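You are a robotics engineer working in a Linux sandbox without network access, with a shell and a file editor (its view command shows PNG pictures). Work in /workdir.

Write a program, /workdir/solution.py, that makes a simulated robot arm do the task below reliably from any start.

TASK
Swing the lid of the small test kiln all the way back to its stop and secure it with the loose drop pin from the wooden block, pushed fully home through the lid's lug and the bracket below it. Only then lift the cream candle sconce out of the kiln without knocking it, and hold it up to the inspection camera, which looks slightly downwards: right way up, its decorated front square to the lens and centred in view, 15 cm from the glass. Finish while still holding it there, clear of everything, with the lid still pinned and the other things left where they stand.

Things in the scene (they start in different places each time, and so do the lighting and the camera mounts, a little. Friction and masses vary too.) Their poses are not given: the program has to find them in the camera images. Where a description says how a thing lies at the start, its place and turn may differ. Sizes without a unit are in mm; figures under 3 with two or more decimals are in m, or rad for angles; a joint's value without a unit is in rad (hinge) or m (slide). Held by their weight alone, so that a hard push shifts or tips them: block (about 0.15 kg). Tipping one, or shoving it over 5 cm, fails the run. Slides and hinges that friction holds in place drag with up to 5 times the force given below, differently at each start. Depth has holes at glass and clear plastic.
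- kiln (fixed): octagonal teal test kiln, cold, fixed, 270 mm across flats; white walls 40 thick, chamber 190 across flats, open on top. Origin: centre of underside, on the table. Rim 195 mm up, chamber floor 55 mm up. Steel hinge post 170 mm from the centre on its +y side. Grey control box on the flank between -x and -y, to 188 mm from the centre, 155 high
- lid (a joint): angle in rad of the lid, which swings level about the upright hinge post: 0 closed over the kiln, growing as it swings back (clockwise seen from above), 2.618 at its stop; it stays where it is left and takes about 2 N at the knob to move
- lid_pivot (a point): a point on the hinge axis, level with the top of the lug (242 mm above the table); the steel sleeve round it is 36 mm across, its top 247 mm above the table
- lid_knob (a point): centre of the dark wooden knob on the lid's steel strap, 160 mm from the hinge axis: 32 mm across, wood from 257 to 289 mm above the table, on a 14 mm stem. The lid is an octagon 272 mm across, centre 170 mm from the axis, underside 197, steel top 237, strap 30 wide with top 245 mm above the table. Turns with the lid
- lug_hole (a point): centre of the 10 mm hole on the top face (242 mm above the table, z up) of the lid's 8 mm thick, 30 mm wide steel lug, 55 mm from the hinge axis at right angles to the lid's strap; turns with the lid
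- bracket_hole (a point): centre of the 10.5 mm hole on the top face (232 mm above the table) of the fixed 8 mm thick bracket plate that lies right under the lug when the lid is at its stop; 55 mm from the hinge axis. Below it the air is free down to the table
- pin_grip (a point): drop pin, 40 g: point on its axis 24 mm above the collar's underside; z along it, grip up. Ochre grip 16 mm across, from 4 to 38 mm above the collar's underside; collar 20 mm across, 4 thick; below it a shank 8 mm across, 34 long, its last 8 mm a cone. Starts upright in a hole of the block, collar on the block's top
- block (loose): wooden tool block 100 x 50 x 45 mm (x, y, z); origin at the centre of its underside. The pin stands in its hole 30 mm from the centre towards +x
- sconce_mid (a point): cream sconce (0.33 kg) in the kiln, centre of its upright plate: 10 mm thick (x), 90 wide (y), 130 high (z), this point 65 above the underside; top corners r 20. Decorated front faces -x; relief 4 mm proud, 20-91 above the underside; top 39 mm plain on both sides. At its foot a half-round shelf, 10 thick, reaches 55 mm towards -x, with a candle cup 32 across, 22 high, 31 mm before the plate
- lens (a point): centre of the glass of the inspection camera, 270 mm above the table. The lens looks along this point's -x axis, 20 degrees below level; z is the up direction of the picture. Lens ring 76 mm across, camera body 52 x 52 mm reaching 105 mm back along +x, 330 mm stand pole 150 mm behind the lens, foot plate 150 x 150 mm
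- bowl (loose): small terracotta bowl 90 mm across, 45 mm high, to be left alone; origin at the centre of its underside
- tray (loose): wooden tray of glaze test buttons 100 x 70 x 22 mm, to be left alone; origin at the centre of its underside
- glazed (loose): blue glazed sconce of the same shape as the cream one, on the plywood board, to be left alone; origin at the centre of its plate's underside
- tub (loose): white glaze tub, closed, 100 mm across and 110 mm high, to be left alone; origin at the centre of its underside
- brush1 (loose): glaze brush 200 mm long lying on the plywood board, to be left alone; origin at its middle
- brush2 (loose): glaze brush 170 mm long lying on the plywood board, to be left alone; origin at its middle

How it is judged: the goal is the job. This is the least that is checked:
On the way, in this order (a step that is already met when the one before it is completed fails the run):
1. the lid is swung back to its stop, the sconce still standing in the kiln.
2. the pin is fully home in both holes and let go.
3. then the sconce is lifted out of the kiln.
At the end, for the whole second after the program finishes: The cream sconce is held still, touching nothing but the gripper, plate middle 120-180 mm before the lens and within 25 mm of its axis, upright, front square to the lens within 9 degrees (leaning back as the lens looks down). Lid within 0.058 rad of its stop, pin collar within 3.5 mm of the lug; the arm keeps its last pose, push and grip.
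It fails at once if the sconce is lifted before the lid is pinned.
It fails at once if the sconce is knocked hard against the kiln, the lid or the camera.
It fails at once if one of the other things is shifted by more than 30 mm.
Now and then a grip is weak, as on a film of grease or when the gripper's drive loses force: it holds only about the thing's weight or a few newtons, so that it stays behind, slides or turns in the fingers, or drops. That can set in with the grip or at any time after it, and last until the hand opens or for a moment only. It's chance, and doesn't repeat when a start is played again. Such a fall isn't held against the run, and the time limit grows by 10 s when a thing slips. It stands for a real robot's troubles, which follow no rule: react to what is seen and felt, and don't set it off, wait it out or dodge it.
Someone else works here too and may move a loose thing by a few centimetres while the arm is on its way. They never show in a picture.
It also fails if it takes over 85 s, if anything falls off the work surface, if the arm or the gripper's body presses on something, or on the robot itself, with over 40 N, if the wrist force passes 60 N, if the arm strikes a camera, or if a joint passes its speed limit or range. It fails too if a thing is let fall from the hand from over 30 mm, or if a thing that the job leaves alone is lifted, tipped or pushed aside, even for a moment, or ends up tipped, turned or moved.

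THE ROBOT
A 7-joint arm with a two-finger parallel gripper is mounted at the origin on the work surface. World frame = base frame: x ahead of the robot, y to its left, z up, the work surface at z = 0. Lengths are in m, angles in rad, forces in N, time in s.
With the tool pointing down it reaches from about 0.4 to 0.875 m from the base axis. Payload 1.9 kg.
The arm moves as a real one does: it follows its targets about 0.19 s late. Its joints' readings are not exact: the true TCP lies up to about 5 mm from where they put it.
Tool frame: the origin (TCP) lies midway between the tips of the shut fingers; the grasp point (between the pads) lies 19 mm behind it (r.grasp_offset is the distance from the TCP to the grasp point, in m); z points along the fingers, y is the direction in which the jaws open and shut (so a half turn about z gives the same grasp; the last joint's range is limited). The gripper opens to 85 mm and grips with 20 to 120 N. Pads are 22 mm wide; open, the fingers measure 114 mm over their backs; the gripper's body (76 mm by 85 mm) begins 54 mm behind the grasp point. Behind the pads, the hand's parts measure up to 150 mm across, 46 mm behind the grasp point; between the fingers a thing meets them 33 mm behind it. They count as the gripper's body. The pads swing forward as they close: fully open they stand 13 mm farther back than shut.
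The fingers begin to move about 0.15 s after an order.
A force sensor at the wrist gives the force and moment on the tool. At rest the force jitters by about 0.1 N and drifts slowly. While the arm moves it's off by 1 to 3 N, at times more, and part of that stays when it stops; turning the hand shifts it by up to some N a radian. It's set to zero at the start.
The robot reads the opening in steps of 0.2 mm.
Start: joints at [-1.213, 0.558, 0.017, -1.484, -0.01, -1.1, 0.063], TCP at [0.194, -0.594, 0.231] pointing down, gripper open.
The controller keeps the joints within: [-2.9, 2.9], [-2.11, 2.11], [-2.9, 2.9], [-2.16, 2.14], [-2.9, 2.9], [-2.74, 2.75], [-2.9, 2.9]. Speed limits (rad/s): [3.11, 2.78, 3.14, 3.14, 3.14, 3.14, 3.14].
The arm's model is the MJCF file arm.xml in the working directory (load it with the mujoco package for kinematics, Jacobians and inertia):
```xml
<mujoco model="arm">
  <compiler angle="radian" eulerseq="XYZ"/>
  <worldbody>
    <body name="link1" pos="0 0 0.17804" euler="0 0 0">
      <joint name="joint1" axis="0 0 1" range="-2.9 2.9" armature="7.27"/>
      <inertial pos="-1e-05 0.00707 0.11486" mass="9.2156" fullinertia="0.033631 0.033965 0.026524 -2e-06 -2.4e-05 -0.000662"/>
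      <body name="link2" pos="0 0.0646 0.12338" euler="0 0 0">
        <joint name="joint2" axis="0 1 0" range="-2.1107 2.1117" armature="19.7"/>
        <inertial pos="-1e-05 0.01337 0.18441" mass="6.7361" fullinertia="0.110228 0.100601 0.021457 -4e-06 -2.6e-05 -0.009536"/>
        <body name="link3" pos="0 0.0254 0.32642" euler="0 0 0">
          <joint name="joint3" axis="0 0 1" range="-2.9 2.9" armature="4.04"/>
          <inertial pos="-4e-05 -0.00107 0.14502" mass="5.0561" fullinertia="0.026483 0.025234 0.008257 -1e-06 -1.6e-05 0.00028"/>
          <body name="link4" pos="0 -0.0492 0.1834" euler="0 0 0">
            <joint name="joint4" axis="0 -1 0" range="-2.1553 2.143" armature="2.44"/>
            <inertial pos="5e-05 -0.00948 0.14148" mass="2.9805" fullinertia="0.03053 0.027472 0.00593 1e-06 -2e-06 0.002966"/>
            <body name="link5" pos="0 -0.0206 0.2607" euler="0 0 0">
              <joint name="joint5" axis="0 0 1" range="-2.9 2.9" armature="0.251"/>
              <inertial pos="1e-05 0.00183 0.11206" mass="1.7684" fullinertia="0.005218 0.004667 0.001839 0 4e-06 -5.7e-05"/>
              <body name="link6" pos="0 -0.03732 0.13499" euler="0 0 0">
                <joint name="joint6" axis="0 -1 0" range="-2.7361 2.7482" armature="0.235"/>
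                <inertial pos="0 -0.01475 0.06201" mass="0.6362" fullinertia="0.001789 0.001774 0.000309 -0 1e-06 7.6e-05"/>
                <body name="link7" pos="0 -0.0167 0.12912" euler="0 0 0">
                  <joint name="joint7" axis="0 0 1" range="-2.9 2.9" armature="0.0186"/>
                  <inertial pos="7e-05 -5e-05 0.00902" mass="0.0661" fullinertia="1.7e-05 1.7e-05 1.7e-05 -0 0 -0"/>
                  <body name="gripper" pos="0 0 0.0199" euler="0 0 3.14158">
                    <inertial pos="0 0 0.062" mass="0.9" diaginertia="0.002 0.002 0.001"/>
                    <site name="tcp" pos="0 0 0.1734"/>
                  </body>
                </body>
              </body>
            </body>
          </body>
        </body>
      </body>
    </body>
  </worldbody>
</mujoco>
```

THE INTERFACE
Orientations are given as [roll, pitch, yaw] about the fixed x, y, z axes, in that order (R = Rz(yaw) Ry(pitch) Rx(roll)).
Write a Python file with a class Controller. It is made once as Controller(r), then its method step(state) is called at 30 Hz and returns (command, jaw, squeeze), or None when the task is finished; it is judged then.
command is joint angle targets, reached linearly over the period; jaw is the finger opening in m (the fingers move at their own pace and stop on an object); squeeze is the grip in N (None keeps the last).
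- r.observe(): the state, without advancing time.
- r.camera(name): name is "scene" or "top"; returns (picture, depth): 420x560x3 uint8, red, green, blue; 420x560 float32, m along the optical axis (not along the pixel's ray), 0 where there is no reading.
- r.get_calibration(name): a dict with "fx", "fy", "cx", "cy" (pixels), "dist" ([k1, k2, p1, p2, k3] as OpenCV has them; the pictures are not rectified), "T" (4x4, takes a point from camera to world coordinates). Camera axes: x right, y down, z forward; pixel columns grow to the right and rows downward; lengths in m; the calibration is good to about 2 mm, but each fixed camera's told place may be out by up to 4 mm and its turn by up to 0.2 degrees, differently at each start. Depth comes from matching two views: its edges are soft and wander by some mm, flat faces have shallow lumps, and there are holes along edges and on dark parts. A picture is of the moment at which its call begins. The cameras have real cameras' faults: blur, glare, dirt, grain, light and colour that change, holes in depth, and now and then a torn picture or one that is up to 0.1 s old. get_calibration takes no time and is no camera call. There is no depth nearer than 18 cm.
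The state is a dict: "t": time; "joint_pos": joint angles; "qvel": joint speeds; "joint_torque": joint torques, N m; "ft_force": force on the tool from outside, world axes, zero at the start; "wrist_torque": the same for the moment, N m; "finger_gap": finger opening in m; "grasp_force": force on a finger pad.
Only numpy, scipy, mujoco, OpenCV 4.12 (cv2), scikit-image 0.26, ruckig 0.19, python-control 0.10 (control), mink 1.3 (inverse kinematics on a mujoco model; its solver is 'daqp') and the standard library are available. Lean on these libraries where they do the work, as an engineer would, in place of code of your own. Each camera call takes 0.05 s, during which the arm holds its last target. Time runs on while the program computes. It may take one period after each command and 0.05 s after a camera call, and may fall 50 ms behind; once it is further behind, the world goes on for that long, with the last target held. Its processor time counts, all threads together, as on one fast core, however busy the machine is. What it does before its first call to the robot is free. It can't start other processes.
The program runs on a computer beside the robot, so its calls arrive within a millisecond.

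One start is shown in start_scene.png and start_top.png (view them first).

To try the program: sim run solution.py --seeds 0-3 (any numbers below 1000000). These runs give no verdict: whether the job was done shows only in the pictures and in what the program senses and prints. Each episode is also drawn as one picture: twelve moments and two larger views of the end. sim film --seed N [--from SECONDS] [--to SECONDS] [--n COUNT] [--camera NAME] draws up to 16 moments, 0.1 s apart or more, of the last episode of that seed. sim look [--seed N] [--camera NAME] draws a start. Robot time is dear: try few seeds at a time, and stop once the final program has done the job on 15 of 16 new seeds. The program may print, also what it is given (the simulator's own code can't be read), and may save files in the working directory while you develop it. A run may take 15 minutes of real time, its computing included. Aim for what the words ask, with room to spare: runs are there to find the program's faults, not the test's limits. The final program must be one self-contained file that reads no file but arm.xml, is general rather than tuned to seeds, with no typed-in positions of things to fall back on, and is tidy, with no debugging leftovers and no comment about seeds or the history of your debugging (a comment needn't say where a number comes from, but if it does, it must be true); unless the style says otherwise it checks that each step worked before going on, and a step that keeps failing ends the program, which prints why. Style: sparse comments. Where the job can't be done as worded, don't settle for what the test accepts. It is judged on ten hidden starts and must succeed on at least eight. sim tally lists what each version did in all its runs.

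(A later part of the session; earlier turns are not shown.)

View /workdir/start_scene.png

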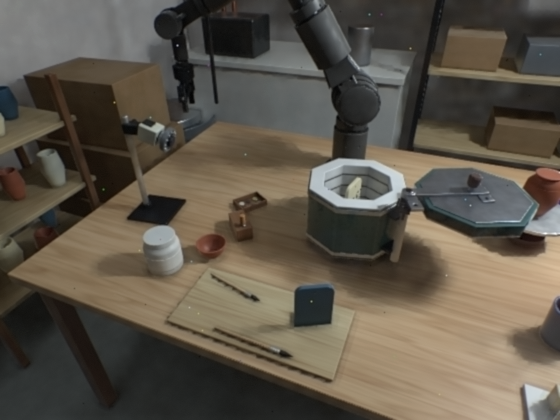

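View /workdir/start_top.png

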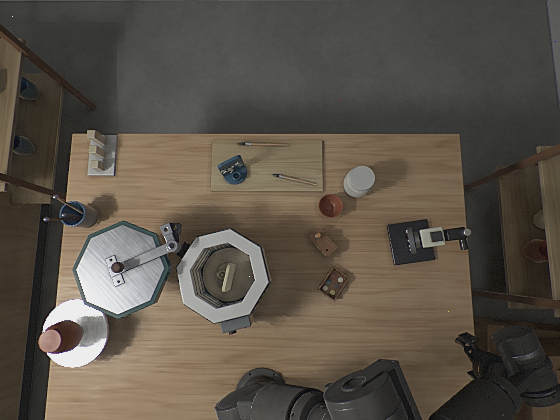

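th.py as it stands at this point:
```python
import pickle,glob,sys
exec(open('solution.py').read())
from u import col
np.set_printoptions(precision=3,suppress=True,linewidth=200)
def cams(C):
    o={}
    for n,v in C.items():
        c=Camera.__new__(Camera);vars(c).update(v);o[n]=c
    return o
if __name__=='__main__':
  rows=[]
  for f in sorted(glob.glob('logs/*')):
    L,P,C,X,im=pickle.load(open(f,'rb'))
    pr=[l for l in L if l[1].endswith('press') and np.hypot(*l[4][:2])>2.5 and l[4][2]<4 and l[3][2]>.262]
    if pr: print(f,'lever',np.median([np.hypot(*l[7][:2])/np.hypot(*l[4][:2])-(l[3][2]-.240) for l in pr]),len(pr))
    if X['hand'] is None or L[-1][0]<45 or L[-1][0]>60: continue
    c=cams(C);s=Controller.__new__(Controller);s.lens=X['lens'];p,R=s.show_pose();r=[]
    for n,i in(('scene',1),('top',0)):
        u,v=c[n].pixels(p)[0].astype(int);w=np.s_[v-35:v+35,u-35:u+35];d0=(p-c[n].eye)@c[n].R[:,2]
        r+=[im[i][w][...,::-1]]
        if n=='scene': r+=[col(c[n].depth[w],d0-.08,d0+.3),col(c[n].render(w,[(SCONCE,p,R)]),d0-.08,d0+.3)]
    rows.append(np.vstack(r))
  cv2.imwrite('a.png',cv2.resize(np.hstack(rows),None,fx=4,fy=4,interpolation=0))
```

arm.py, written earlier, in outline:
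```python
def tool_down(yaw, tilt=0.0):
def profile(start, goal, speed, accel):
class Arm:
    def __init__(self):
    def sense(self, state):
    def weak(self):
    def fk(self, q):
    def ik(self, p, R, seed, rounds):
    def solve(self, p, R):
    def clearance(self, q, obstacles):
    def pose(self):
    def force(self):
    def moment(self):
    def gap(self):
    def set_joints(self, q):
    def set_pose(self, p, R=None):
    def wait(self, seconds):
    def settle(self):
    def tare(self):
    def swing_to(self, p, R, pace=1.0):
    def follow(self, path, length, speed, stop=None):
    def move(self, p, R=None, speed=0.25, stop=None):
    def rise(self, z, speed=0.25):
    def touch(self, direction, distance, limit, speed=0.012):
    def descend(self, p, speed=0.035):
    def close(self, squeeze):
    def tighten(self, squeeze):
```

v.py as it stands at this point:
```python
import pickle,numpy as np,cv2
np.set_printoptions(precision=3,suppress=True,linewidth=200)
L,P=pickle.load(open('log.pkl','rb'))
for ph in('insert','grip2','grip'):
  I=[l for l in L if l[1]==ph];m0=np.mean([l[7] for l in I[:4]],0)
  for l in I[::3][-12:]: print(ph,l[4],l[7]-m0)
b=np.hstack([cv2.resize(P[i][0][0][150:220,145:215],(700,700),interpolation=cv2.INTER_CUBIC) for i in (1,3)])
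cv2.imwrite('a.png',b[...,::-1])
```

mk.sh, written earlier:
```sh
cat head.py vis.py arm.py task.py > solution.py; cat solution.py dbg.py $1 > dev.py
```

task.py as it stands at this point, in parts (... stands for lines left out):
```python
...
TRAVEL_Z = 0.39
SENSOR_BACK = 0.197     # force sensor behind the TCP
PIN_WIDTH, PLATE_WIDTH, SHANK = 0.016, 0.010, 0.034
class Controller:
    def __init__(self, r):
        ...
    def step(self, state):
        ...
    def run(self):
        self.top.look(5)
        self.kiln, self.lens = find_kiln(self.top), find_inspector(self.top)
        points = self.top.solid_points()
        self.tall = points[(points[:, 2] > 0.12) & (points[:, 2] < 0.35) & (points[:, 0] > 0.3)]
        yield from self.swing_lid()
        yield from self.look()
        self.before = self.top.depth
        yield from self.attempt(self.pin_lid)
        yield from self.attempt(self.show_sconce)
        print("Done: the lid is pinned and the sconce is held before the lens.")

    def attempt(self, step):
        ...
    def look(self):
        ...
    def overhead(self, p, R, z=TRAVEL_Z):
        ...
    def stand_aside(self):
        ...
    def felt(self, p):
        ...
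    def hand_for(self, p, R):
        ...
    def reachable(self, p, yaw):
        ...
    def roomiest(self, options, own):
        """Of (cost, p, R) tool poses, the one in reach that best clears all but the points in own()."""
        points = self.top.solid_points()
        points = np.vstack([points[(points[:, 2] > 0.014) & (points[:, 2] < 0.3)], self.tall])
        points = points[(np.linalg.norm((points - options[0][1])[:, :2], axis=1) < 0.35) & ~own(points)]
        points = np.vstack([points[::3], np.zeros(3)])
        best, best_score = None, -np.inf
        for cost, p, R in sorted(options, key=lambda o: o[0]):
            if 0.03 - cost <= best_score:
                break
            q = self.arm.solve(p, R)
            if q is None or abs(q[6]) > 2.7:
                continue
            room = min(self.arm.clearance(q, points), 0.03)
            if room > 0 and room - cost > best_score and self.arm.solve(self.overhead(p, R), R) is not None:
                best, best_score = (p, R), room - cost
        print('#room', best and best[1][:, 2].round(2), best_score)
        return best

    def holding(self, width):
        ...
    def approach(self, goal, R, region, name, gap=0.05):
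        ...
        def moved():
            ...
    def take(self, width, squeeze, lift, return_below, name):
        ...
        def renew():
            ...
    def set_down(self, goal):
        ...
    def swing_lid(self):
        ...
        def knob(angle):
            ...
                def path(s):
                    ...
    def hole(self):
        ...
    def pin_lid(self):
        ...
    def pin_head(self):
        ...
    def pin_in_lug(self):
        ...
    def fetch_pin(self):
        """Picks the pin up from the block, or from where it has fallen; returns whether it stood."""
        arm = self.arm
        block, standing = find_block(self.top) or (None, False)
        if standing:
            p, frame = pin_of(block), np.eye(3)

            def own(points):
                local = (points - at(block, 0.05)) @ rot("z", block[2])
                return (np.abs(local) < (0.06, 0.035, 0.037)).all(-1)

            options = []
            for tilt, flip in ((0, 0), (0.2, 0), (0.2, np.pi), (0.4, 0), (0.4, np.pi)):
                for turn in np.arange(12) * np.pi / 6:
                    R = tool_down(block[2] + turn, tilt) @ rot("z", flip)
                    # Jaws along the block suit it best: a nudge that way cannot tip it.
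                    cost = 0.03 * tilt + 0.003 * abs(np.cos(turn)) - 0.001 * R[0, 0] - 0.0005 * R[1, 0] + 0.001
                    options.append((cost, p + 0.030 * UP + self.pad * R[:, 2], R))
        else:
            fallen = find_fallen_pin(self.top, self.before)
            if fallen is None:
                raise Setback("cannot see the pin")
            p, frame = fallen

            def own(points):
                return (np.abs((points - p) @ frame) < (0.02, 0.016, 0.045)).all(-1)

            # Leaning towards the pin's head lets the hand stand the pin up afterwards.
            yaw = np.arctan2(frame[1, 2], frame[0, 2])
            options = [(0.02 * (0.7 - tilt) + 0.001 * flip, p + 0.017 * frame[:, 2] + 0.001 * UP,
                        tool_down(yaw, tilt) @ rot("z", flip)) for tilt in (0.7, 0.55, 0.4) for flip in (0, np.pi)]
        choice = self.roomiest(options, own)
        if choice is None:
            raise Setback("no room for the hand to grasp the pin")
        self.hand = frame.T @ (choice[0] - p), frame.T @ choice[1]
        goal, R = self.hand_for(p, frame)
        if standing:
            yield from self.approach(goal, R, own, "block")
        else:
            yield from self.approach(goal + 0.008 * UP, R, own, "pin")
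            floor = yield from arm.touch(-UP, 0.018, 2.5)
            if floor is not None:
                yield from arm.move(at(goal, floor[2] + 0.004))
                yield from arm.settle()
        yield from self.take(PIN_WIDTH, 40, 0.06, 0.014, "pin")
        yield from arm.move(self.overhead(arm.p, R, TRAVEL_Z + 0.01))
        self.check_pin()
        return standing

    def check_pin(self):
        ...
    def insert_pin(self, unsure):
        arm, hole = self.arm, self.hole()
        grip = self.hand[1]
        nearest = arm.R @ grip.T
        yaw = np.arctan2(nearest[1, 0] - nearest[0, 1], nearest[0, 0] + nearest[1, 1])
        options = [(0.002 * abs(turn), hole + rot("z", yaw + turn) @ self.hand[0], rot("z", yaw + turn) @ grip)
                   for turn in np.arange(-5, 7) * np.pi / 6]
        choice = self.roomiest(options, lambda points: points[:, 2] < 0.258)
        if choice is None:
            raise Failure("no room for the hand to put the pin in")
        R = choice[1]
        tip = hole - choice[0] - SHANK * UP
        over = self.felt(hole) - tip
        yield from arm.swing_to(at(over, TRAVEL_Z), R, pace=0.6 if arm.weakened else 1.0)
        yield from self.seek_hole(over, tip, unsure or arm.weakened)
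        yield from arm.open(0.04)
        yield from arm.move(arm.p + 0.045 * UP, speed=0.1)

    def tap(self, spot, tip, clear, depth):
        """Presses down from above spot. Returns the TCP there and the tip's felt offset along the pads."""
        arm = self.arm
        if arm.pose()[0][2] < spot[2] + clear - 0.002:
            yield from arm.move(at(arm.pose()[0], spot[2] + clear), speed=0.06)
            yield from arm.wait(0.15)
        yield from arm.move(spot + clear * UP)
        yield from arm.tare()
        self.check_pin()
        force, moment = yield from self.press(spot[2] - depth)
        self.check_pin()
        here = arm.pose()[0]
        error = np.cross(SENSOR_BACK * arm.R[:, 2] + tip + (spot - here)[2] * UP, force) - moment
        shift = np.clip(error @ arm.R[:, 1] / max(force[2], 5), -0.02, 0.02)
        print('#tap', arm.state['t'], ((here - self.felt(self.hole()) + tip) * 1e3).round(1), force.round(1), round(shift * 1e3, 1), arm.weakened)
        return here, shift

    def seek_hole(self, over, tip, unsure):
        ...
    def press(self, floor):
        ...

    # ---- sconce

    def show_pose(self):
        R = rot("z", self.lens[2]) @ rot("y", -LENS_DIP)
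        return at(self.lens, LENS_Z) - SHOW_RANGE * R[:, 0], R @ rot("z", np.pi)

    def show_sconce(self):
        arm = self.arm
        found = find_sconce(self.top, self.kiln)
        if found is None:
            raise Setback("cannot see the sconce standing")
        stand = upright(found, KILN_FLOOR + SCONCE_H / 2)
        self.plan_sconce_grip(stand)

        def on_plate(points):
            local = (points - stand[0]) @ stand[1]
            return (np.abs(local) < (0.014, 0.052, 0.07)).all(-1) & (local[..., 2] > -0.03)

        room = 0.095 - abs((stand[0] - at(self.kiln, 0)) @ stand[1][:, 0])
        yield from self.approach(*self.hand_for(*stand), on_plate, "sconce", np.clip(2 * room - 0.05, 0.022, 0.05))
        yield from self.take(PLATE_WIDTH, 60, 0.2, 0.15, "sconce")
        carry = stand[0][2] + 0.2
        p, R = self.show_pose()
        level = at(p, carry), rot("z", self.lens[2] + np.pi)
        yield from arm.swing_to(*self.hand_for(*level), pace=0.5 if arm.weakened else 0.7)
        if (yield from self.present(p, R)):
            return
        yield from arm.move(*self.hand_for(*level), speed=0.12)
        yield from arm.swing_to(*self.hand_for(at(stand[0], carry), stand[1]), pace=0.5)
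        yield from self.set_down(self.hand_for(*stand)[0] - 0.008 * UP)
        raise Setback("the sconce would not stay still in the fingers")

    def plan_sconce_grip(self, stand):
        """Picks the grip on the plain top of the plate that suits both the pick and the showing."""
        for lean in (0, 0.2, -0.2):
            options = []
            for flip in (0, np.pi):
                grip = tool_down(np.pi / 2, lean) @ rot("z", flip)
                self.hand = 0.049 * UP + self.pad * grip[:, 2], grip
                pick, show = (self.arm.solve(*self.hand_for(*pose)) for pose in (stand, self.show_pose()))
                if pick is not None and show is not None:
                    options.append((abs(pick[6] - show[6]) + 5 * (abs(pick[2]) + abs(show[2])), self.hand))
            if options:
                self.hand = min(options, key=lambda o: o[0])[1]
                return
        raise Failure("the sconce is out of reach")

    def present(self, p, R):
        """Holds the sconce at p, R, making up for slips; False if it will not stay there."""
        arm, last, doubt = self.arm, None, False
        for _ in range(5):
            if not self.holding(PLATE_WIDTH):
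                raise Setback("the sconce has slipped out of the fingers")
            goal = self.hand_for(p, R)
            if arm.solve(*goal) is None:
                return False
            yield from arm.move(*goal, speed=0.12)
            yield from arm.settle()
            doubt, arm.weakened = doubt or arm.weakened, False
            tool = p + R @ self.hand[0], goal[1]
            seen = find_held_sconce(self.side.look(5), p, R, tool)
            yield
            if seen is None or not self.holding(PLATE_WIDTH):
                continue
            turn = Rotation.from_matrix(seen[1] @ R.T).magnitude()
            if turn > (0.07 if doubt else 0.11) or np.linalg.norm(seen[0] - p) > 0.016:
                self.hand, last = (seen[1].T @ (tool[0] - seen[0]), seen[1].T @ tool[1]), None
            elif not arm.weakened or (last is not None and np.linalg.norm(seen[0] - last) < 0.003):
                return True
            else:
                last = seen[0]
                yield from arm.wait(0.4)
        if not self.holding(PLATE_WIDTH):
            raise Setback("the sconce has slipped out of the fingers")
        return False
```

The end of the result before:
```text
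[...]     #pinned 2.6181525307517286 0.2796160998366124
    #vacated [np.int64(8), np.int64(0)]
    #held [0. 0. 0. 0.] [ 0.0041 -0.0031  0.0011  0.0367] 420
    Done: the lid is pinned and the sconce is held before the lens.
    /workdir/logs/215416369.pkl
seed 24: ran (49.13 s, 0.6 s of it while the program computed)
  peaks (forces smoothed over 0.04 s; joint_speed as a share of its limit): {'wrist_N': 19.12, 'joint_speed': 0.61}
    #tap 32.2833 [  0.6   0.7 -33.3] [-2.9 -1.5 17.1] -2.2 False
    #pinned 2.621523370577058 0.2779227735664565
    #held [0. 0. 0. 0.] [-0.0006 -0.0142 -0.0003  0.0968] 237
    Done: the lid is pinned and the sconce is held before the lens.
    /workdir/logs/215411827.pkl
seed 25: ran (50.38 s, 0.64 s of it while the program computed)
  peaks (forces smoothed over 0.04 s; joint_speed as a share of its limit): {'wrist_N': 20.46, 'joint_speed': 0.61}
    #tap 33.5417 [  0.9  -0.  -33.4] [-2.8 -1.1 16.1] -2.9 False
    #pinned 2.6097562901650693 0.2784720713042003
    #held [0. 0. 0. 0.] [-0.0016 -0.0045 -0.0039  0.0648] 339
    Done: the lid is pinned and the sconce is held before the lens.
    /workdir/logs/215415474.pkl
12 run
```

```bash
cd /workdir; cat > th3.py <<'E'
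from th import *
rows=[]
for f in ['215361409','215359688','215411827','215357696']:
    L,P,C,X,im=pickle.load(open(f'logs/{f}.pkl','rb'))
    c=cams(C);s=Controller.__new__(Controller);s.lens=X['lens'];p,R=s.show_pose();r=[];print(X['lens'],X['offset'],X['hand'])
    for n,i in(('scene',1),('top',0)):
        u,v=c[n].pixels(p)[0].astype(int);w=np.s_[v-35:v+35,u-35:u+35];d0=(p-c[n].eye)@c[n].R[:,2]
        big=lambda a:cv2.resize(np.ascontiguousarray(a),None,fx=5,fy=5,interpolation=cv2.INTER_CUBIC)
        o=big(im[i][w][...,::-1])
        for poly in ([(.005,-.045,.045),(.005,-.045,-.065),(.005,.045,-.065),(.005,.045,.045)],[(-.01-.045*np.sin(a),.045*np.cos(a),-.055) for a in np.linspace(0,np.pi,12)]):
            q=(c[n].pixels(p+np.array(poly)@R.T)-[u-35,v-35]+.5)*5
            cv2.polylines(o,[q.astype('i4')],False,(0,0,255))
        r+=[o]
        if n=='scene': r+=[big(col(c[n].depth[w],d0-.08,d0+.1)),big(col(c[n].render(w,[(SCONCE,p,R)]),d0-.08,d0+.1))]
    rows.append(np.vstack(r))
cv2.imwrite('a.png',np.hstack(rows))
E
python th3.py
```

View /workdir/a.png

```text
[ 0.492 -0.453 -1.34 ] [0.004 0.005 0.   ] (array([-0.005,  0.014,  0.026]), array([[-0.   , -1.   ,  0.   ],
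       [-0.987,  0.   , -0.158],
       [ 0.158, -0.   , -0.987]]))
[ 0.512 -0.444 -1.307] [0.004 0.001 0.   ] (array([ 0.  , -0.  ,  0.03]), array([[-0., -1.,  0.],
       [-1.,  0., -0.],
       [ 0., -0., -1.]]))
[ 0.498 -0.412 -1.335] [ 0.007 -0.001 -0.   ] (array([ 0.  , -0.  ,  0.03]), array([[-0., -1.,  0.],
       [-1.,  0., -0.],
       [ 0., -0., -1.]]))
[ 0.636 -0.351 -1.625] [0.003 0.001 0.   ] (array([ 0.  , -0.  ,  0.03]), array([[-0., -1.,  0.],
       [-1.,  0., -0.],
       [ 0., -0., -1.]]))
```

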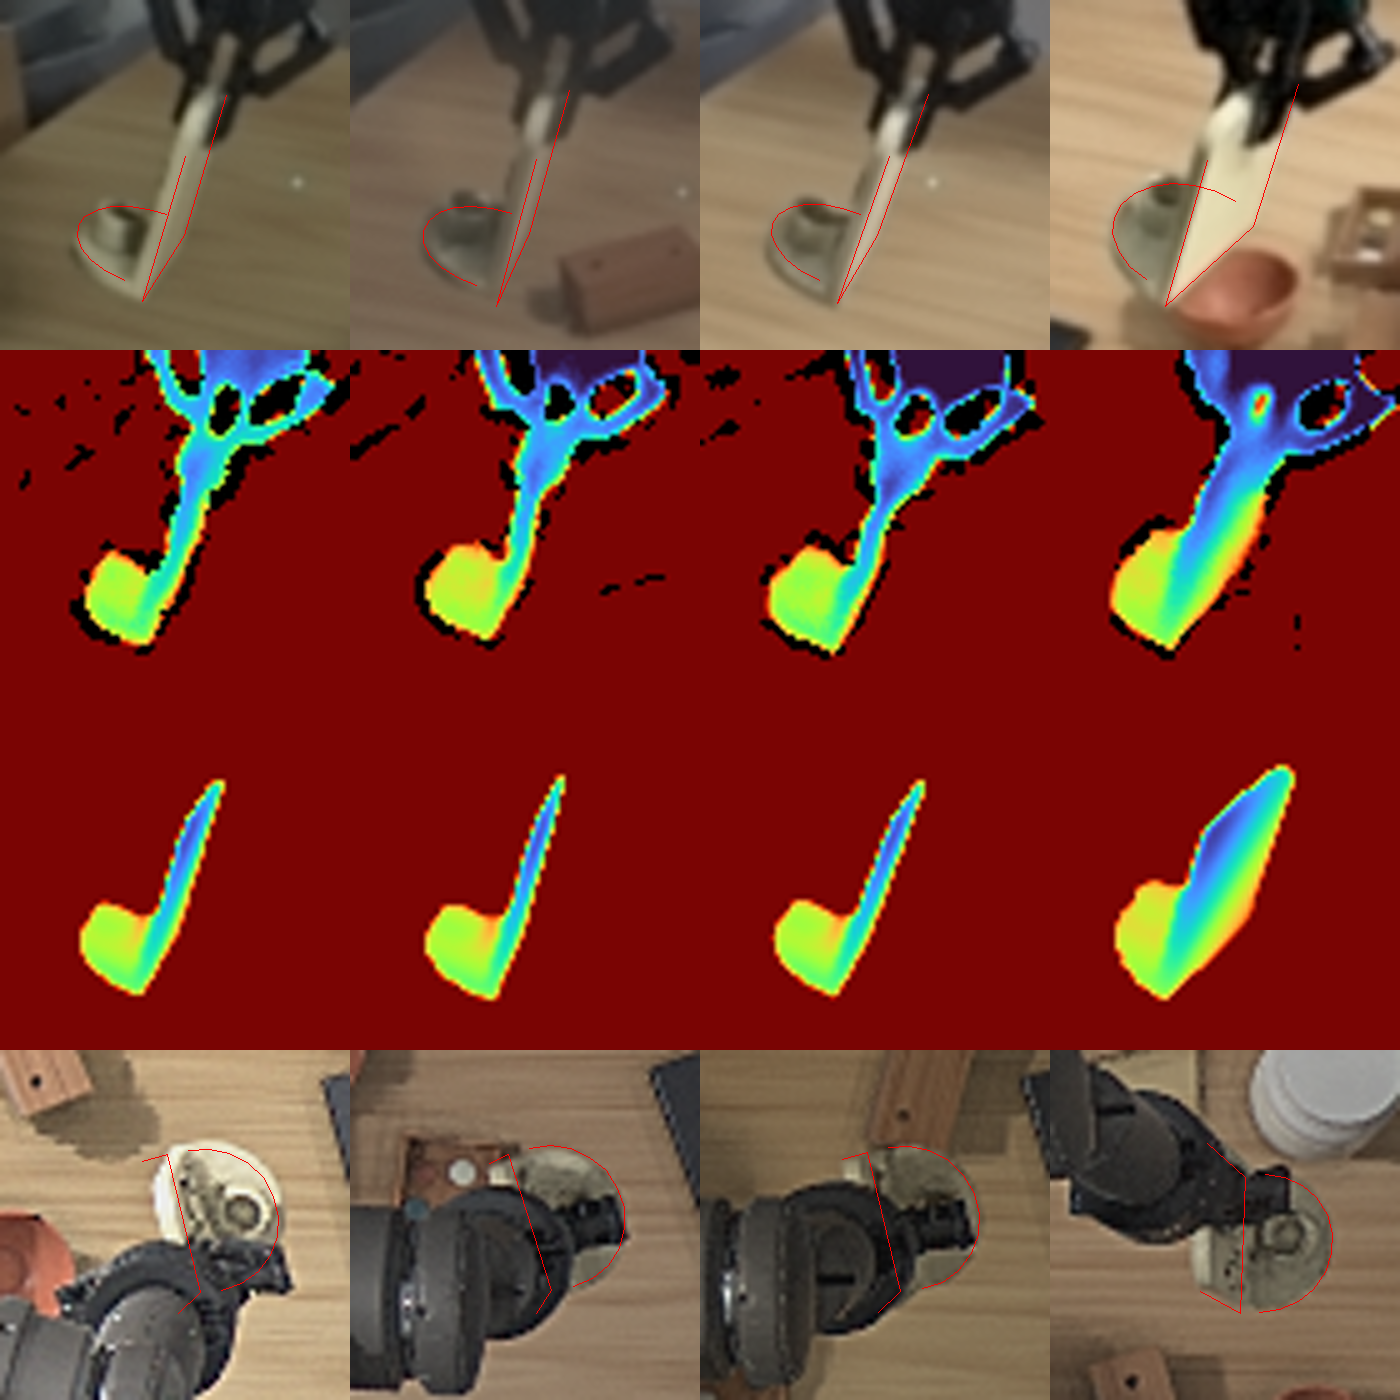

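```bash
cd /workdir; cat > th4.py <<'E'
from th import *
for f in sorted(glob.glob('logs/*')):
    L,P,C,X,im=pickle.load(open(f,'rb'));c=cams(C)['top'];o=[]
    T=[p for p in P if p[1]=='top']
    for t,n,d in T:
        c.depth=d.astype('f4')
        if t<2 or 14<t<18 or 34<t<41.5:
            b=find_block(c);s=find_sconce(c,X['kiln'])
            o.append('%.0f B%s S%s'%(t,b and b[0][:2].round(3),s if s is None else s[:2].round(3)))
    print(f,*o[:3])
E
python th4.py
```

```text
logs/215304961.pkl 0 B[ 0.356 -0.357] S[0.512 0.106] 16 B[ 0.357 -0.357] S[0.512 0.105] 36 B[ 0.354 -0.356] S[0.512 0.106]
logs/215305232.pkl 0 B[ 0.634 -0.26 ] S[ 0.497 -0.021] 17 B[ 0.634 -0.259] S[ 0.497 -0.021] 36 B[ 0.632 -0.259] S[ 0.497 -0.022]
logs/215305866.pkl 0 B[ 0.62  -0.287] S[0.494 0.148] 16 B[ 0.62  -0.287] S[0.494 0.148] 36 B[ 0.62  -0.287] S[0.494 0.149]
logs/215305973.pkl 0 B[ 0.483 -0.279] S[0.438 0.064] 16 B[ 0.483 -0.278] S[0.438 0.064] 36 B[ 0.48  -0.279] S[0.439 0.064]
logs/215356378.pkl 0 B[ 0.483 -0.292] S[0.49  0.113] 15 B[ 0.483 -0.292] S[0.489 0.113] 36 B[ 0.482 -0.291] S[0.489 0.114]
logs/215357696.pkl 0 B[ 0.535 -0.173] S[0.449 0.082] 16 B[ 0.534 -0.174] S[0.449 0.082] 36 B[ 0.533 -0.174] S[0.449 0.082]
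logs/215359688.pkl 0 B[ 0.282 -0.351] S[0.532 0.094] 15 B[ 0.282 -0.351] S[0.533 0.094] 36 B[ 0.279 -0.349] S[0.532 0.094]
logs/215361409.pkl 0 B[ 0.592 -0.252] S[0.465 0.051] 16 B[ 0.592 -0.252] S[0.465 0.051] 36 B[ 0.591 -0.252] S[0.465 0.05 ]
logs/215411827.pkl 0 B[ 0.572 -0.35 ] S[0.429 0.092] 16 B[ 0.572 -0.349] S[0.429 0.092] 36 B[ 0.569 -0.348] S[0.428 0.093]
logs/215414799.pkl 0 B[ 0.573 -0.292] S[ 0.441 -0.031] 17 B[ 0.573 -0.292] S[ 0.441 -0.032] 40 B[ 0.575 -0.293] S[ 0.44  -0.031]
logs/215415474.pkl 0 B[ 0.62  -0.241] S[0.448 0.053] 17 B[ 0.619 -0.241] S[0.448 0.053] 37 B[ 0.617 -0.241] S[0.448 0.053]
logs/215416369.pkl 0 B[ 0.611 -0.269] S[0.427 0.128] 16 B[ 0.611 -0.27 ] S[0.427 0.128] 39 B[ 0.611 -0.27 ] S[0.427 0.126]
```

```bash
cd /workdir; python - <<'E'
s=open('task.py').read()
i=s.index("        carry = stand[0][2] + 0.2\n");j=s.index("    def plan_sconce_grip")
s=s[:i]+'''        carry = stand[0][2] + 0.2
        p, R = self.show_pose()
        level = at(p, carry), rot("z", self.lens[2] + np.pi)
        yield from arm.swing_to(*self.hand_for(*level), pace=0.5 if arm.weakened else 0.7)
        for tries in range(3):
            if (tries or arm.weakened) and not (yield from self.measure_grip(at(p, carry))):
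                break
            if (yield from self.present(p, R, 0.02 if tries else 0.014)):
                return
        self.check_sconce()
        yield from arm.move(*self.hand_for(*level), speed=0.12)
        yield from arm.swing_to(*self.hand_for(at(stand[0], carry), stand[1]), pace=0.5)
        yield from self.set_down(self.hand_for(*stand)[0] - 0.008 * UP)
        raise Setback("the sconce would not stay still in the fingers")

    def check_sconce(self):
        if not self.holding(PLATE_WIDTH):
            raise Setback("the sconce has slipped out of the fingers")

'''+s[j:s.index("    def present(")]+'''    def see_sconce(self, p, R):
        """Where the side camera sees the held sconce that should be at p, R."""
        self.check_sconce()
        return find_held_sconce(self.side.look(5), p, R, (p + R @ self.hand[0], R @ self.hand[1]))

    def measure_grip(self, p):
        """Turns the plate's back to the side camera to see how it has slid and turned in the fingers."""
        arm, sight = self.arm, self.side.eye - p
        facing = np.arctan2(sight[1], sight[0])
        R = rot("z", facing + np.clip(wrap(self.lens[2] + np.pi - facing), -0.4, 0.4))
        self.check_sconce()
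        yield from arm.move(*self.hand_for(p, R), speed=0.12)
        yield from arm.settle()
        arm.weakened = False
        seen = self.see_sconce(p, R)
        if seen is None:
            return False
        shift, turn = (seen[0] - p) @ R * (0, 1, 1), R.T @ seen[1]
        self.hand = turn.T @ (self.hand[0] - shift), turn.T @ self.hand[1]
        return arm.solve(*self.hand_for(*self.show_pose())) is not None

    def present(self, p, R, tolerance):
        """Brings the sconce to p, R; returns whether it is seen to be there and to stay."""
        arm, was_weak = self.arm, self.arm.weak()

        def foot_error():
            # This view may be edge-on, which shows the foot's place well but not the plate's turn.
            seen = self.see_sconce(p, R)
            return np.full(2, np.nan) if seen is None else ((seen[0] - p - 0.06 * (seen[1] - R)[:, 2]) @ R)[1:]

        yield from arm.move(*self.hand_for(p, R), speed=0.12)
        yield from arm.settle()
        error = foot_error()
        yield
        print('#foot', error.round(4))
        if arm.weakened:
            yield from arm.wait(0.4)
            if not (was_weak and np.linalg.norm(foot_error() - error) < 0.004):
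                return False
        return np.linalg.norm(error) < tolerance
'''
open('task.py','w').write(s)
E
sh mk.sh; cat > th5.py <<'E'
from th import *
g=np.random.default_rng(0)
for f in sorted(glob.glob('logs/*')):
    L,P,C,X,im=pickle.load(open(f,'rb'));c=cams(C);out=[]
    for name in ('pin_lid','show_sconce'):
        t1=[l[0] for l in L if name in l[1] and 'approach/swing' in l[1]][0]
        bef={n:[p[2] for p in P if p[1]==n and p[0]<=t1][-1].astype('f4') for n in c}
        aft={n:[p[2] for p in P if p[1]==n and p[0]>t1][0].astype('f4') for n in c}
        c['top'].depth=bef['top']
        if name=='pin_lid':
            b=find_block(c['top'])[0];th=lambda d:[(BLOCK,*upright(b+d)),(PIN,pin_of(b+d),np.eye(3))];ctr=at(b,.04)
            reg=lambda P:(np.abs((P-at(b,.05))@rot('z',b[2]))<(.06,.035,.037)).all(-1)
        else:
            b=find_sconce(c['top'],X['kiln']);th=lambda d:[(SCONCE,*upright(b+d,.12))];ctr=at(b,.14)
            def reg(P):
                l=(P-at(b,.12))@rot('z',b[2]);return (np.abs(l)<(.014,.052,.07)).all(-1)&(l[...,2]>-.03)
        o=[]
        for a in np.arange(6)*np.pi/3:
            n_=0
            for n,k in c.items():
                k.depth=bef[n];test=k.watch(reg);w=k.window(ctr,.12);K=[(KILN,*upright(X['kiln']))]
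                r0,r1=k.render(w,K+th(0)),k.render(w,K+th(.02*heading(a)));d=aft[n].copy()
                d[w]+=np.where(d[w]>r0-.03,r1-r0,0)
                def look(k=k,d=d): k.depth=d;return k
                k.look=look;n_=max(n_,test())
            o.append(int(n_))
        out.append(o)
    print(out)
E
python th5.py
cat > inj2.py <<'E'

_D=Controller
class Controller(_D):
    def __init__(s,r):
        super().__init__(r); g=np.random.default_rng(); s.dl=[g.uniform(2.6,4.0)]; s.t0=[None]; print('inject',s.dl)
    def step(s,st):
        out=super().step(st)
        if out is None: return out
        ph=s.log[-1][1]
        if s.t0[0] is None and 'take/move' in ph: s.t0[0]=st['t']
        if s.t0[0] and 0<st['t']-s.t0[0]-s.dl[0]<.2: out=(out[0],.021,out[2])
        if 'show_sconce/swing' in ph: s.arm.weakened=True
        return out
E
sh mk.sh inj2.py;  sim run dev.py --seeds 18,21,26,27 | grep -v 'drawn\|#offset\|printed'
```

```text
[[79, 100, 109, 92, 213, 109], [69, 69, 60, 235, 36, 46]]
[[90, 113, 159, 193, 292, 280], [65, 171, 189, 175, 91, 130]]
[[122, 149, 191, 214, 293, 267], [67, 105, 75, 330, 338, 100]]
[[109, 126, 166, 213, 220, 199], [57, 127, 151, 496, 91, 102]]
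[[106, 122, 138, 152, 213, 247], [91, 126, 134, 449, 71, 100]]
[[107, 110, 156, 193, 262, 229], [67, 95, 381, 377, 84, 131]]
[[111, 103, 98, 119, 166, 128], [125, 101, 120, 394, 77, 110]]
[[129, 84, 145, 209, 246, 244], [17, 86, 74, 33, 253, 250]]
[[92, 73, 74, 28, 212, 215], [18, 92, 82, 61, 195, 182]]
[[100, 70, 142, 139, 311, 212], [55, 83, 97, 89, 53, 85]]
[[136, 122, 174, 218, 279, 251], [22, 110, 120, 31, 173, 175]]
[[102, 68, 147, 120, 302, 304], [55, 56, 49, 225, 250, 81]]
seed 18: ran (67.51 s, 0.59 s of it while the program computed)
  peaks (forces smoothed over 0.04 s; joint_speed as a share of its limit): {'wrist_N': 24.98, 'joint_speed': 0.61}
    inject [3.155660881841938]
    #room [ 0.  0. -1.] 0.029099170369804323
    #vacated [np.int64(0), np.int64(7)]
    #room [ 0.  0. -1.] 0.03
    #weak True 27.3 3.6 15.9 attempt/pin_lid/insert_pin/swing_to 0.4
    At 29.6 s: the pin has slipped out of the fingers
    #weak False 29.6 0.0 0.0 attempt/open 0.323
    #room [ 0.  0. -1.] 0.02909181111407855
    #room [ 0.  0. -1.] 0.03
    #tap 48.3 [ -0.   -0.1 -33.8] [-5.9 -0.4 22.5] -1.1 False
    #pinned 2.6171440040236313 0.27765192104165504
    #held [0. 0. 0. 0.] [ 0.004   0.0019 -0.0036  0.0043] 613
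    #held [0. 0. 0. 0.] [ 0.005  -0.0187  0.0017  0.1732] 200
    #foot [0.0004 0.0037]
    Done: the lid is pinned and the sconce is held before the lens.
    /workdir/logs/215596351.pkl
seed 21: ran (69.99 s, 0.61 s of it while the program computed)
  peaks (forces smoothed over 0.04 s; joint_speed as a share of its limit): {'wrist_N': 23.54, 'joint_speed': 0.61}
    inject [2.8684267565321218]
    #room [ 0. -0. -1.] 0.030053893016641117
    #weak True 25.6 3.6 15.9 attempt/pin_lid/fetch_pin/move/follow 0.387
    #room [ 0. -0. -1.] 0.03
    At 29.6 s: the pin has slipped out of the fingers
    #weak False 29.6 0.0 0.0 attempt/open 0.323
    #room [ 0. -0. -1.] 0.030052060999659798
    #room [ 0. -0. -1.] 0.03
    #tap 49.3583 [  0.3   0.1 -34. ] [-4.8  1.1 21.4] -2.6 False
    #pinned 2.6242168959257857 0.27859929701181796
    #held [0. 0. 0. 0.] [-0.0069  0.0077 -0.0016 -0.0284] 625
    #held [0. 0. 0. 0.] [-0.0033 -0.0045  0.0016  0.0806] 236
    #foot [0.0042 0.0026]
    Done: the lid is pinned and the sconce is held before the lens.
    /workdir/logs/215600882.pkl
seed 26: ran (37.5 s, 0.42 s of it while the program computed)
  peaks (forces smoothed over 0.04 s; joint_speed as a share of its limit): {'wrist_N': 20.86, 'joint_speed': 0.61}
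    inject [3.2939383013522536]
    #room [ 0. -0. -1.] 0.029574323593008423
    #room [ 0. -0. -1.] 0.03
    #weak True 27.1 3.8 15.9 attempt/pin_lid/insert_pin/swing_to 0.401
    At 29.3 s: the pin has slipped out of the fingers
    #weak False 29.3 0.0 0.0 attempt/open 0.323
    #fallen [ 0.542 -0.066  1.911] 0.002583880377454162 0.0006451561975602837
    #fallen [ 0.532 -0.042  5.109] 0.002583880377454162 0.0003539996656469098
    #room None -inf
    At 31.9 s: no room for the hand to grasp the pin
    #fallen [ 0.541 -0.067  1.925] 0.0025765570367051183 0.0005855887207905234
    #fallen [ 0.531 -0.041  5.068] 0.0025765570367051183 0.0004437880102642509
    #fallen [0.4   0.488 1.018] 0.23400675065012821 0.00011960590722038741
    #fallen [0.405 0.496 4.044] 0.23400675065012821 0.00010000104270879023
    #room None -inf
    At 33.1 s: no room for the hand to grasp the pin
    #fallen [ 0.541 -0.066  1.921] 0.0024804012089196803 0.0006460584663957381
    #fallen [ 0.532 -0.044  5.097] 0.0024804012089196803 0.0004877998835102161
    #room None -inf
    At 34.4 s: no room for the hand to grasp the pin
    Stopped at 35.7 s: no room for the hand to grasp the pin
    /workdir/logs/215569603.pkl
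seed 27: ran (37.64 s, 0.33 s of it while the program computed)
  peaks (forces smoothed over 0.04 s; joint_speed as a share of its limit): {'wrist_N': 22.46, 'joint_speed': 0.61}
    inject [3.8206736200994813]
    #room [ 0.  0. -1.] 0.02939228881840841
    #room [ 0.  0. -1.] 0.03
    #weak True 27.9 3.7 15.9 attempt/pin_lid/insert_pin/swing_to 0.4
    At 29.5 s: the pin has slipped out of the fingers
    #weak False 29.5 0.0 0.0 attempt/open 0.323
    At 32.1 s: cannot see the pin
    At 33.3 s: cannot see the pin
    At 34.5 s: cannot see the pin
    Stopped at 35.8 s: cannot see the pin
    /workdir/logs/215567560.pkl
4 run
```

```bash
cd /workdir; cat > v.py <<'E'
import pickle,numpy as np,cv2
o=[]
for f in ('215569603','215567560'):
    im=pickle.load(open(f'logs/{f}.pkl','rb'))[4]
    o.append(np.hstack([cv2.resize(im[0][130:350,150:450],None,fx=2.5,fy=2.5,interpolation=2),cv2.resize(im[1][120:340,150:450],None,fx=2.5,fy=2.5,interpolation=2)]))
cv2.imwrite('a.png',np.vstack(o)[...,::-1])
E
python v.py
```

View /workdir/a.png

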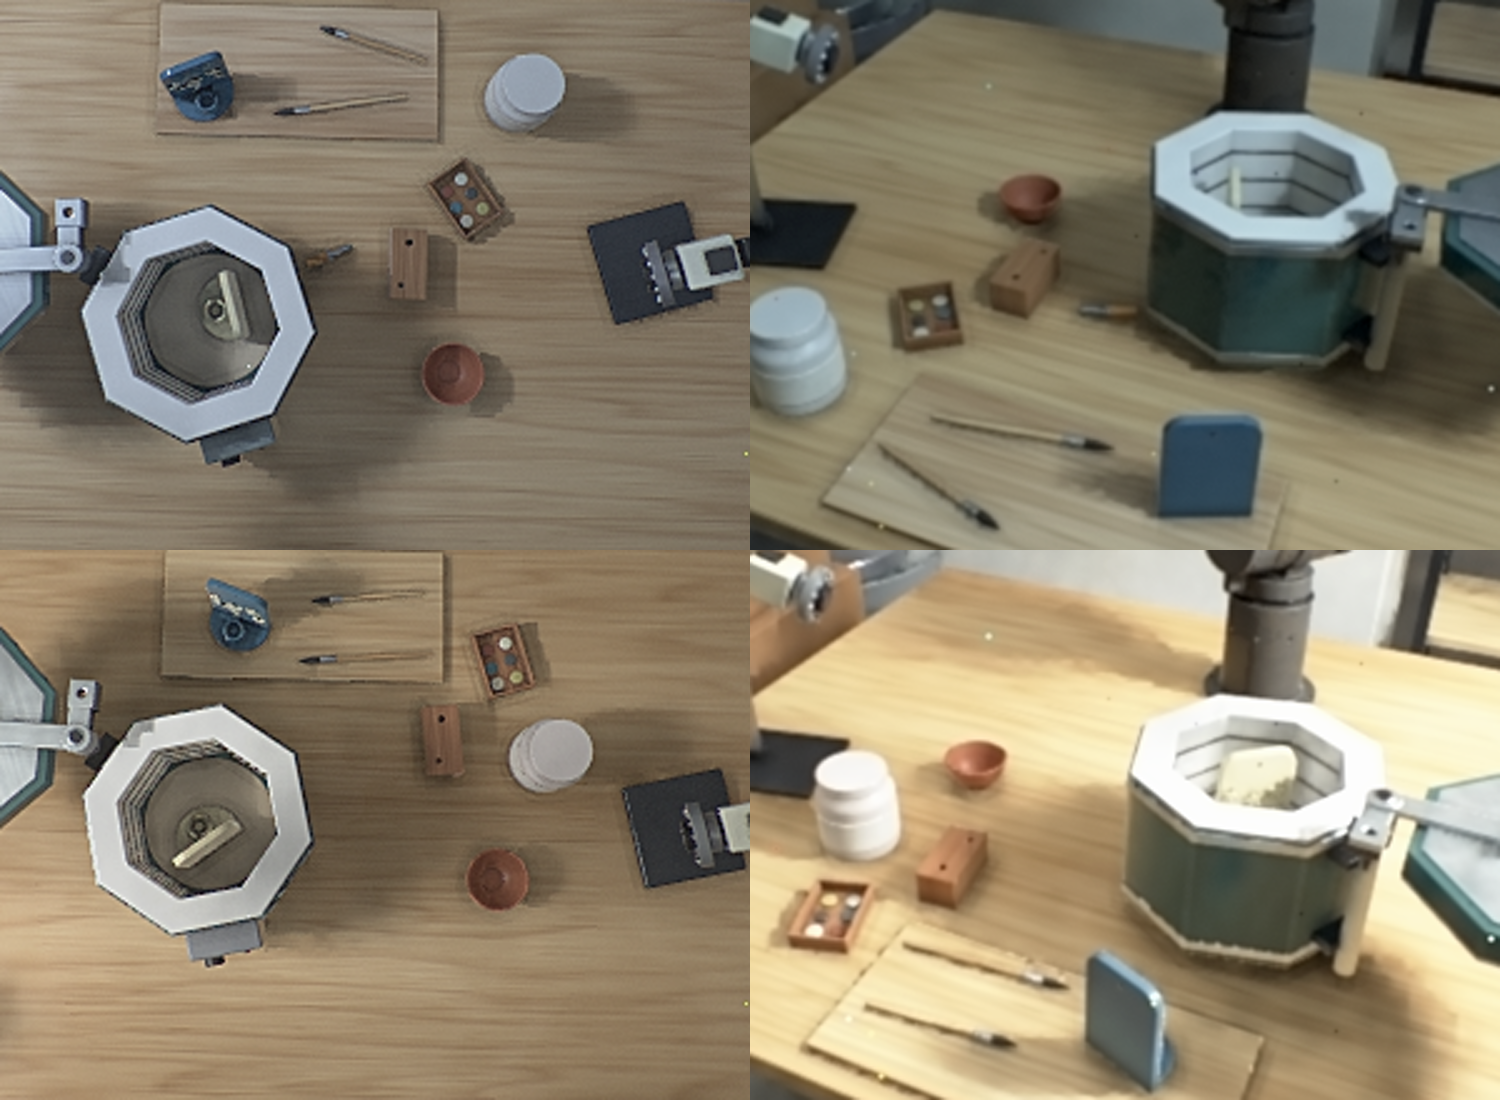

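```bash
cd /workdir; python - <<'E'
s=open('task.py').read()
s=s.replace("for tilt in (0.7, 0.55, 0.4) for flip","for tilt in (0.7, 0.5, 0.3, 0.1) for flip")
s=s.replace("lambda points: points[:, 2] < 0.258)","lambda points: np.linalg.norm(points - hole, axis=1) < 0.08)")
s=s.replace("if q is None or abs(q[6]) > 2.7:","if q is None or abs(q[6]) > 2.7 or not 0.2 < abs(q[5]) < 2.2:")
s=s.replace("        yield from self.seek_hole(","        self.check_pin()\n        yield from self.seek_hole(")
open('task.py','w').write(s)
E
cat > inj3.py <<'E'

_D=Controller
class Controller(_D):
    once=True
    def insert_pin(s,unsure):
        if s.once:
            s.once=False;a=s.arm;P=s.top.solid_points();P=P[(P[:,2]>.014)&(P[:,2]<.34)][::5,:2]
            G=[r*heading(b) for r in(.5,.55,.6,.65) for b in np.arange(-1.0,-.1,.05)]
            p=max(G,key=lambda g:np.linalg.norm(P-g[:2],axis=1).min())
            R=rot('z',np.random.default_rng().uniform(-.5,.5))@a.R
            yield from a.swing_to(at(p,.39),R);yield from a.move(at(p,.085),rot('y',.1)@R);yield from a.wait(.2);yield from a.open(.05)
            raise Setback('injected drop')
        yield from super().insert_pin(unsure)
E
sh mk.sh inj3.py;  sim run dev.py --seeds 26-28 | grep -v '#offset\|printed'
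```

```text
seed 26: ran (76.83 s, 0.59 s of it while the program computed)
  peaks (forces smoothed over 0.04 s; joint_speed as a share of its limit): {'wrist_N': 20.85, 'joint_speed': 0.61}
    #room [ 0. -0. -1.] 0.029563727774319
    At 30.2 s: injected drop
    #fallen [ 0.339 -0.463 -0.086] 0.0007599052482489821 0.0007074072864814997
    #fallen [ 0.355 -0.465  3.054] 0.0007599052482489821 0.0003236877792303261
    #room [-0.1   0.01 -1.  ] -0.00011743629205488229
    #room [-0.42  0.9  -0.1 ] 0.02581120979521361
    #tap 53.0 [-19.1  -0.8  -1.8] [-0.7 -0.2 20.6] 13.9 False
    #tap 57.9667 [ -1.8   4.7 -35. ] [-5.9  5.1 18. ] 6.3 False
    #pinned 2.619191367809499 0.2782624094623251
    #held [ 0.    0.    0.   -0.15] [ 0.0026 -0.014  -0.0012  0.0651] 184
    #foot [-0.007 -0.001]
    Done: the lid is pinned and the sconce is held before the lens.
    /workdir/logs/215721928.pkl
seed 27: ran (76.12 s, 0.52 s of it while the program computed)
  peaks (forces smoothed over 0.04 s; joint_speed as a share of its limit): {'wrist_N': 29.5, 'joint_speed': 0.61}
    #room [ 0.  0. -1.] 0.029358793371451676
    At 30.6 s: injected drop
    #fallen [ 0.36  -0.464  3.055] -0.001111592011560969 0.00026604536586341803
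    #fallen [ 0.344 -0.463  6.252] -0.001111592011560969 0.0006936288660760992
    #room [-0.1  0.  -1. ] 0.005542249214762953
    #room [ 0.03  0.99 -0.1 ] 0.025853461903379227
    #tap 53.5167 [-18.9   0.9  -1.7] [-0.4  0.2 20.5] 12.1 False
    #tap 58.45 [  2.3   5.7 -34.8] [-4.7  0.  14.4] 4.8 False
    #pinned 2.6213777420067723 0.2794429181108605
    #held [0. 0. 0. 0.] [-0.0019 -0.0039 -0.0042  0.0898] 230
    #foot [ 0.0057 -0.0038]
    Done: the lid is pinned and the sconce is held before the lens.
    /workdir/logs/215718070.pkl
seed 28: ran (76.16 s, 0.34 s of it while the program computed)
  peaks (forces smoothed over 0.04 s; joint_speed as a share of its limit): {'wrist_N': 42.78, 'joint_speed': 0.61}
    #room [ 0. -0. -1.] 0.029502956641377257
    At 29.7 s: injected drop
    #fallen [ 0.333 -0.411  3.192] -0.0005259206545515926 0.0005375618493604038
    #fallen [ 0.318 -0.411  6.328] -0.0005259206545515926 0.0007079456078557284
    #fallen [0.367 0.443 2.453] 8.34112939556153e-05 0.00021519354951088192
    #fallen [0.361 0.447 5.767] 8.34112939556153e-05 0.00023474326164193808
    #room [-0.48 -0.02 -0.88] 0.026
    At 42.9 s: the fingers have missed the pin
    #fallen [ 0.334 -0.41   3.211] -0.0003167103047866382 0.0004910505113011007
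    #fallen [ 0.318 -0.411  6.336] -0.0003167103047866382 0.000726879387380855
    #room [-0.48 -0.03 -0.88] 0.026
    At 56.4 s: the fingers have missed the pin
    #fallen [ 0.331 -0.409  3.167] -0.00022181051748360048 0.0006651314157282086
    #fallen [ 0.318 -0.409  6.318] -0.00022181051748360048 0.000668628677422017
    #room [-0.48 -0.02 -0.88] 0.026
    At 69.9 s: the fingers have missed the pin
    Stopped at 74.4 s: the fingers have missed the pin
    /workdir/logs/215728389.pkl
seed 26 drawn, picture: /workdir/pics/film_50_26.png
seed 27 drawn, picture: /workdir/pics/film_50_27.png
seed 28 drawn, picture: /workdir/pics/film_50_28.png
3 run
```

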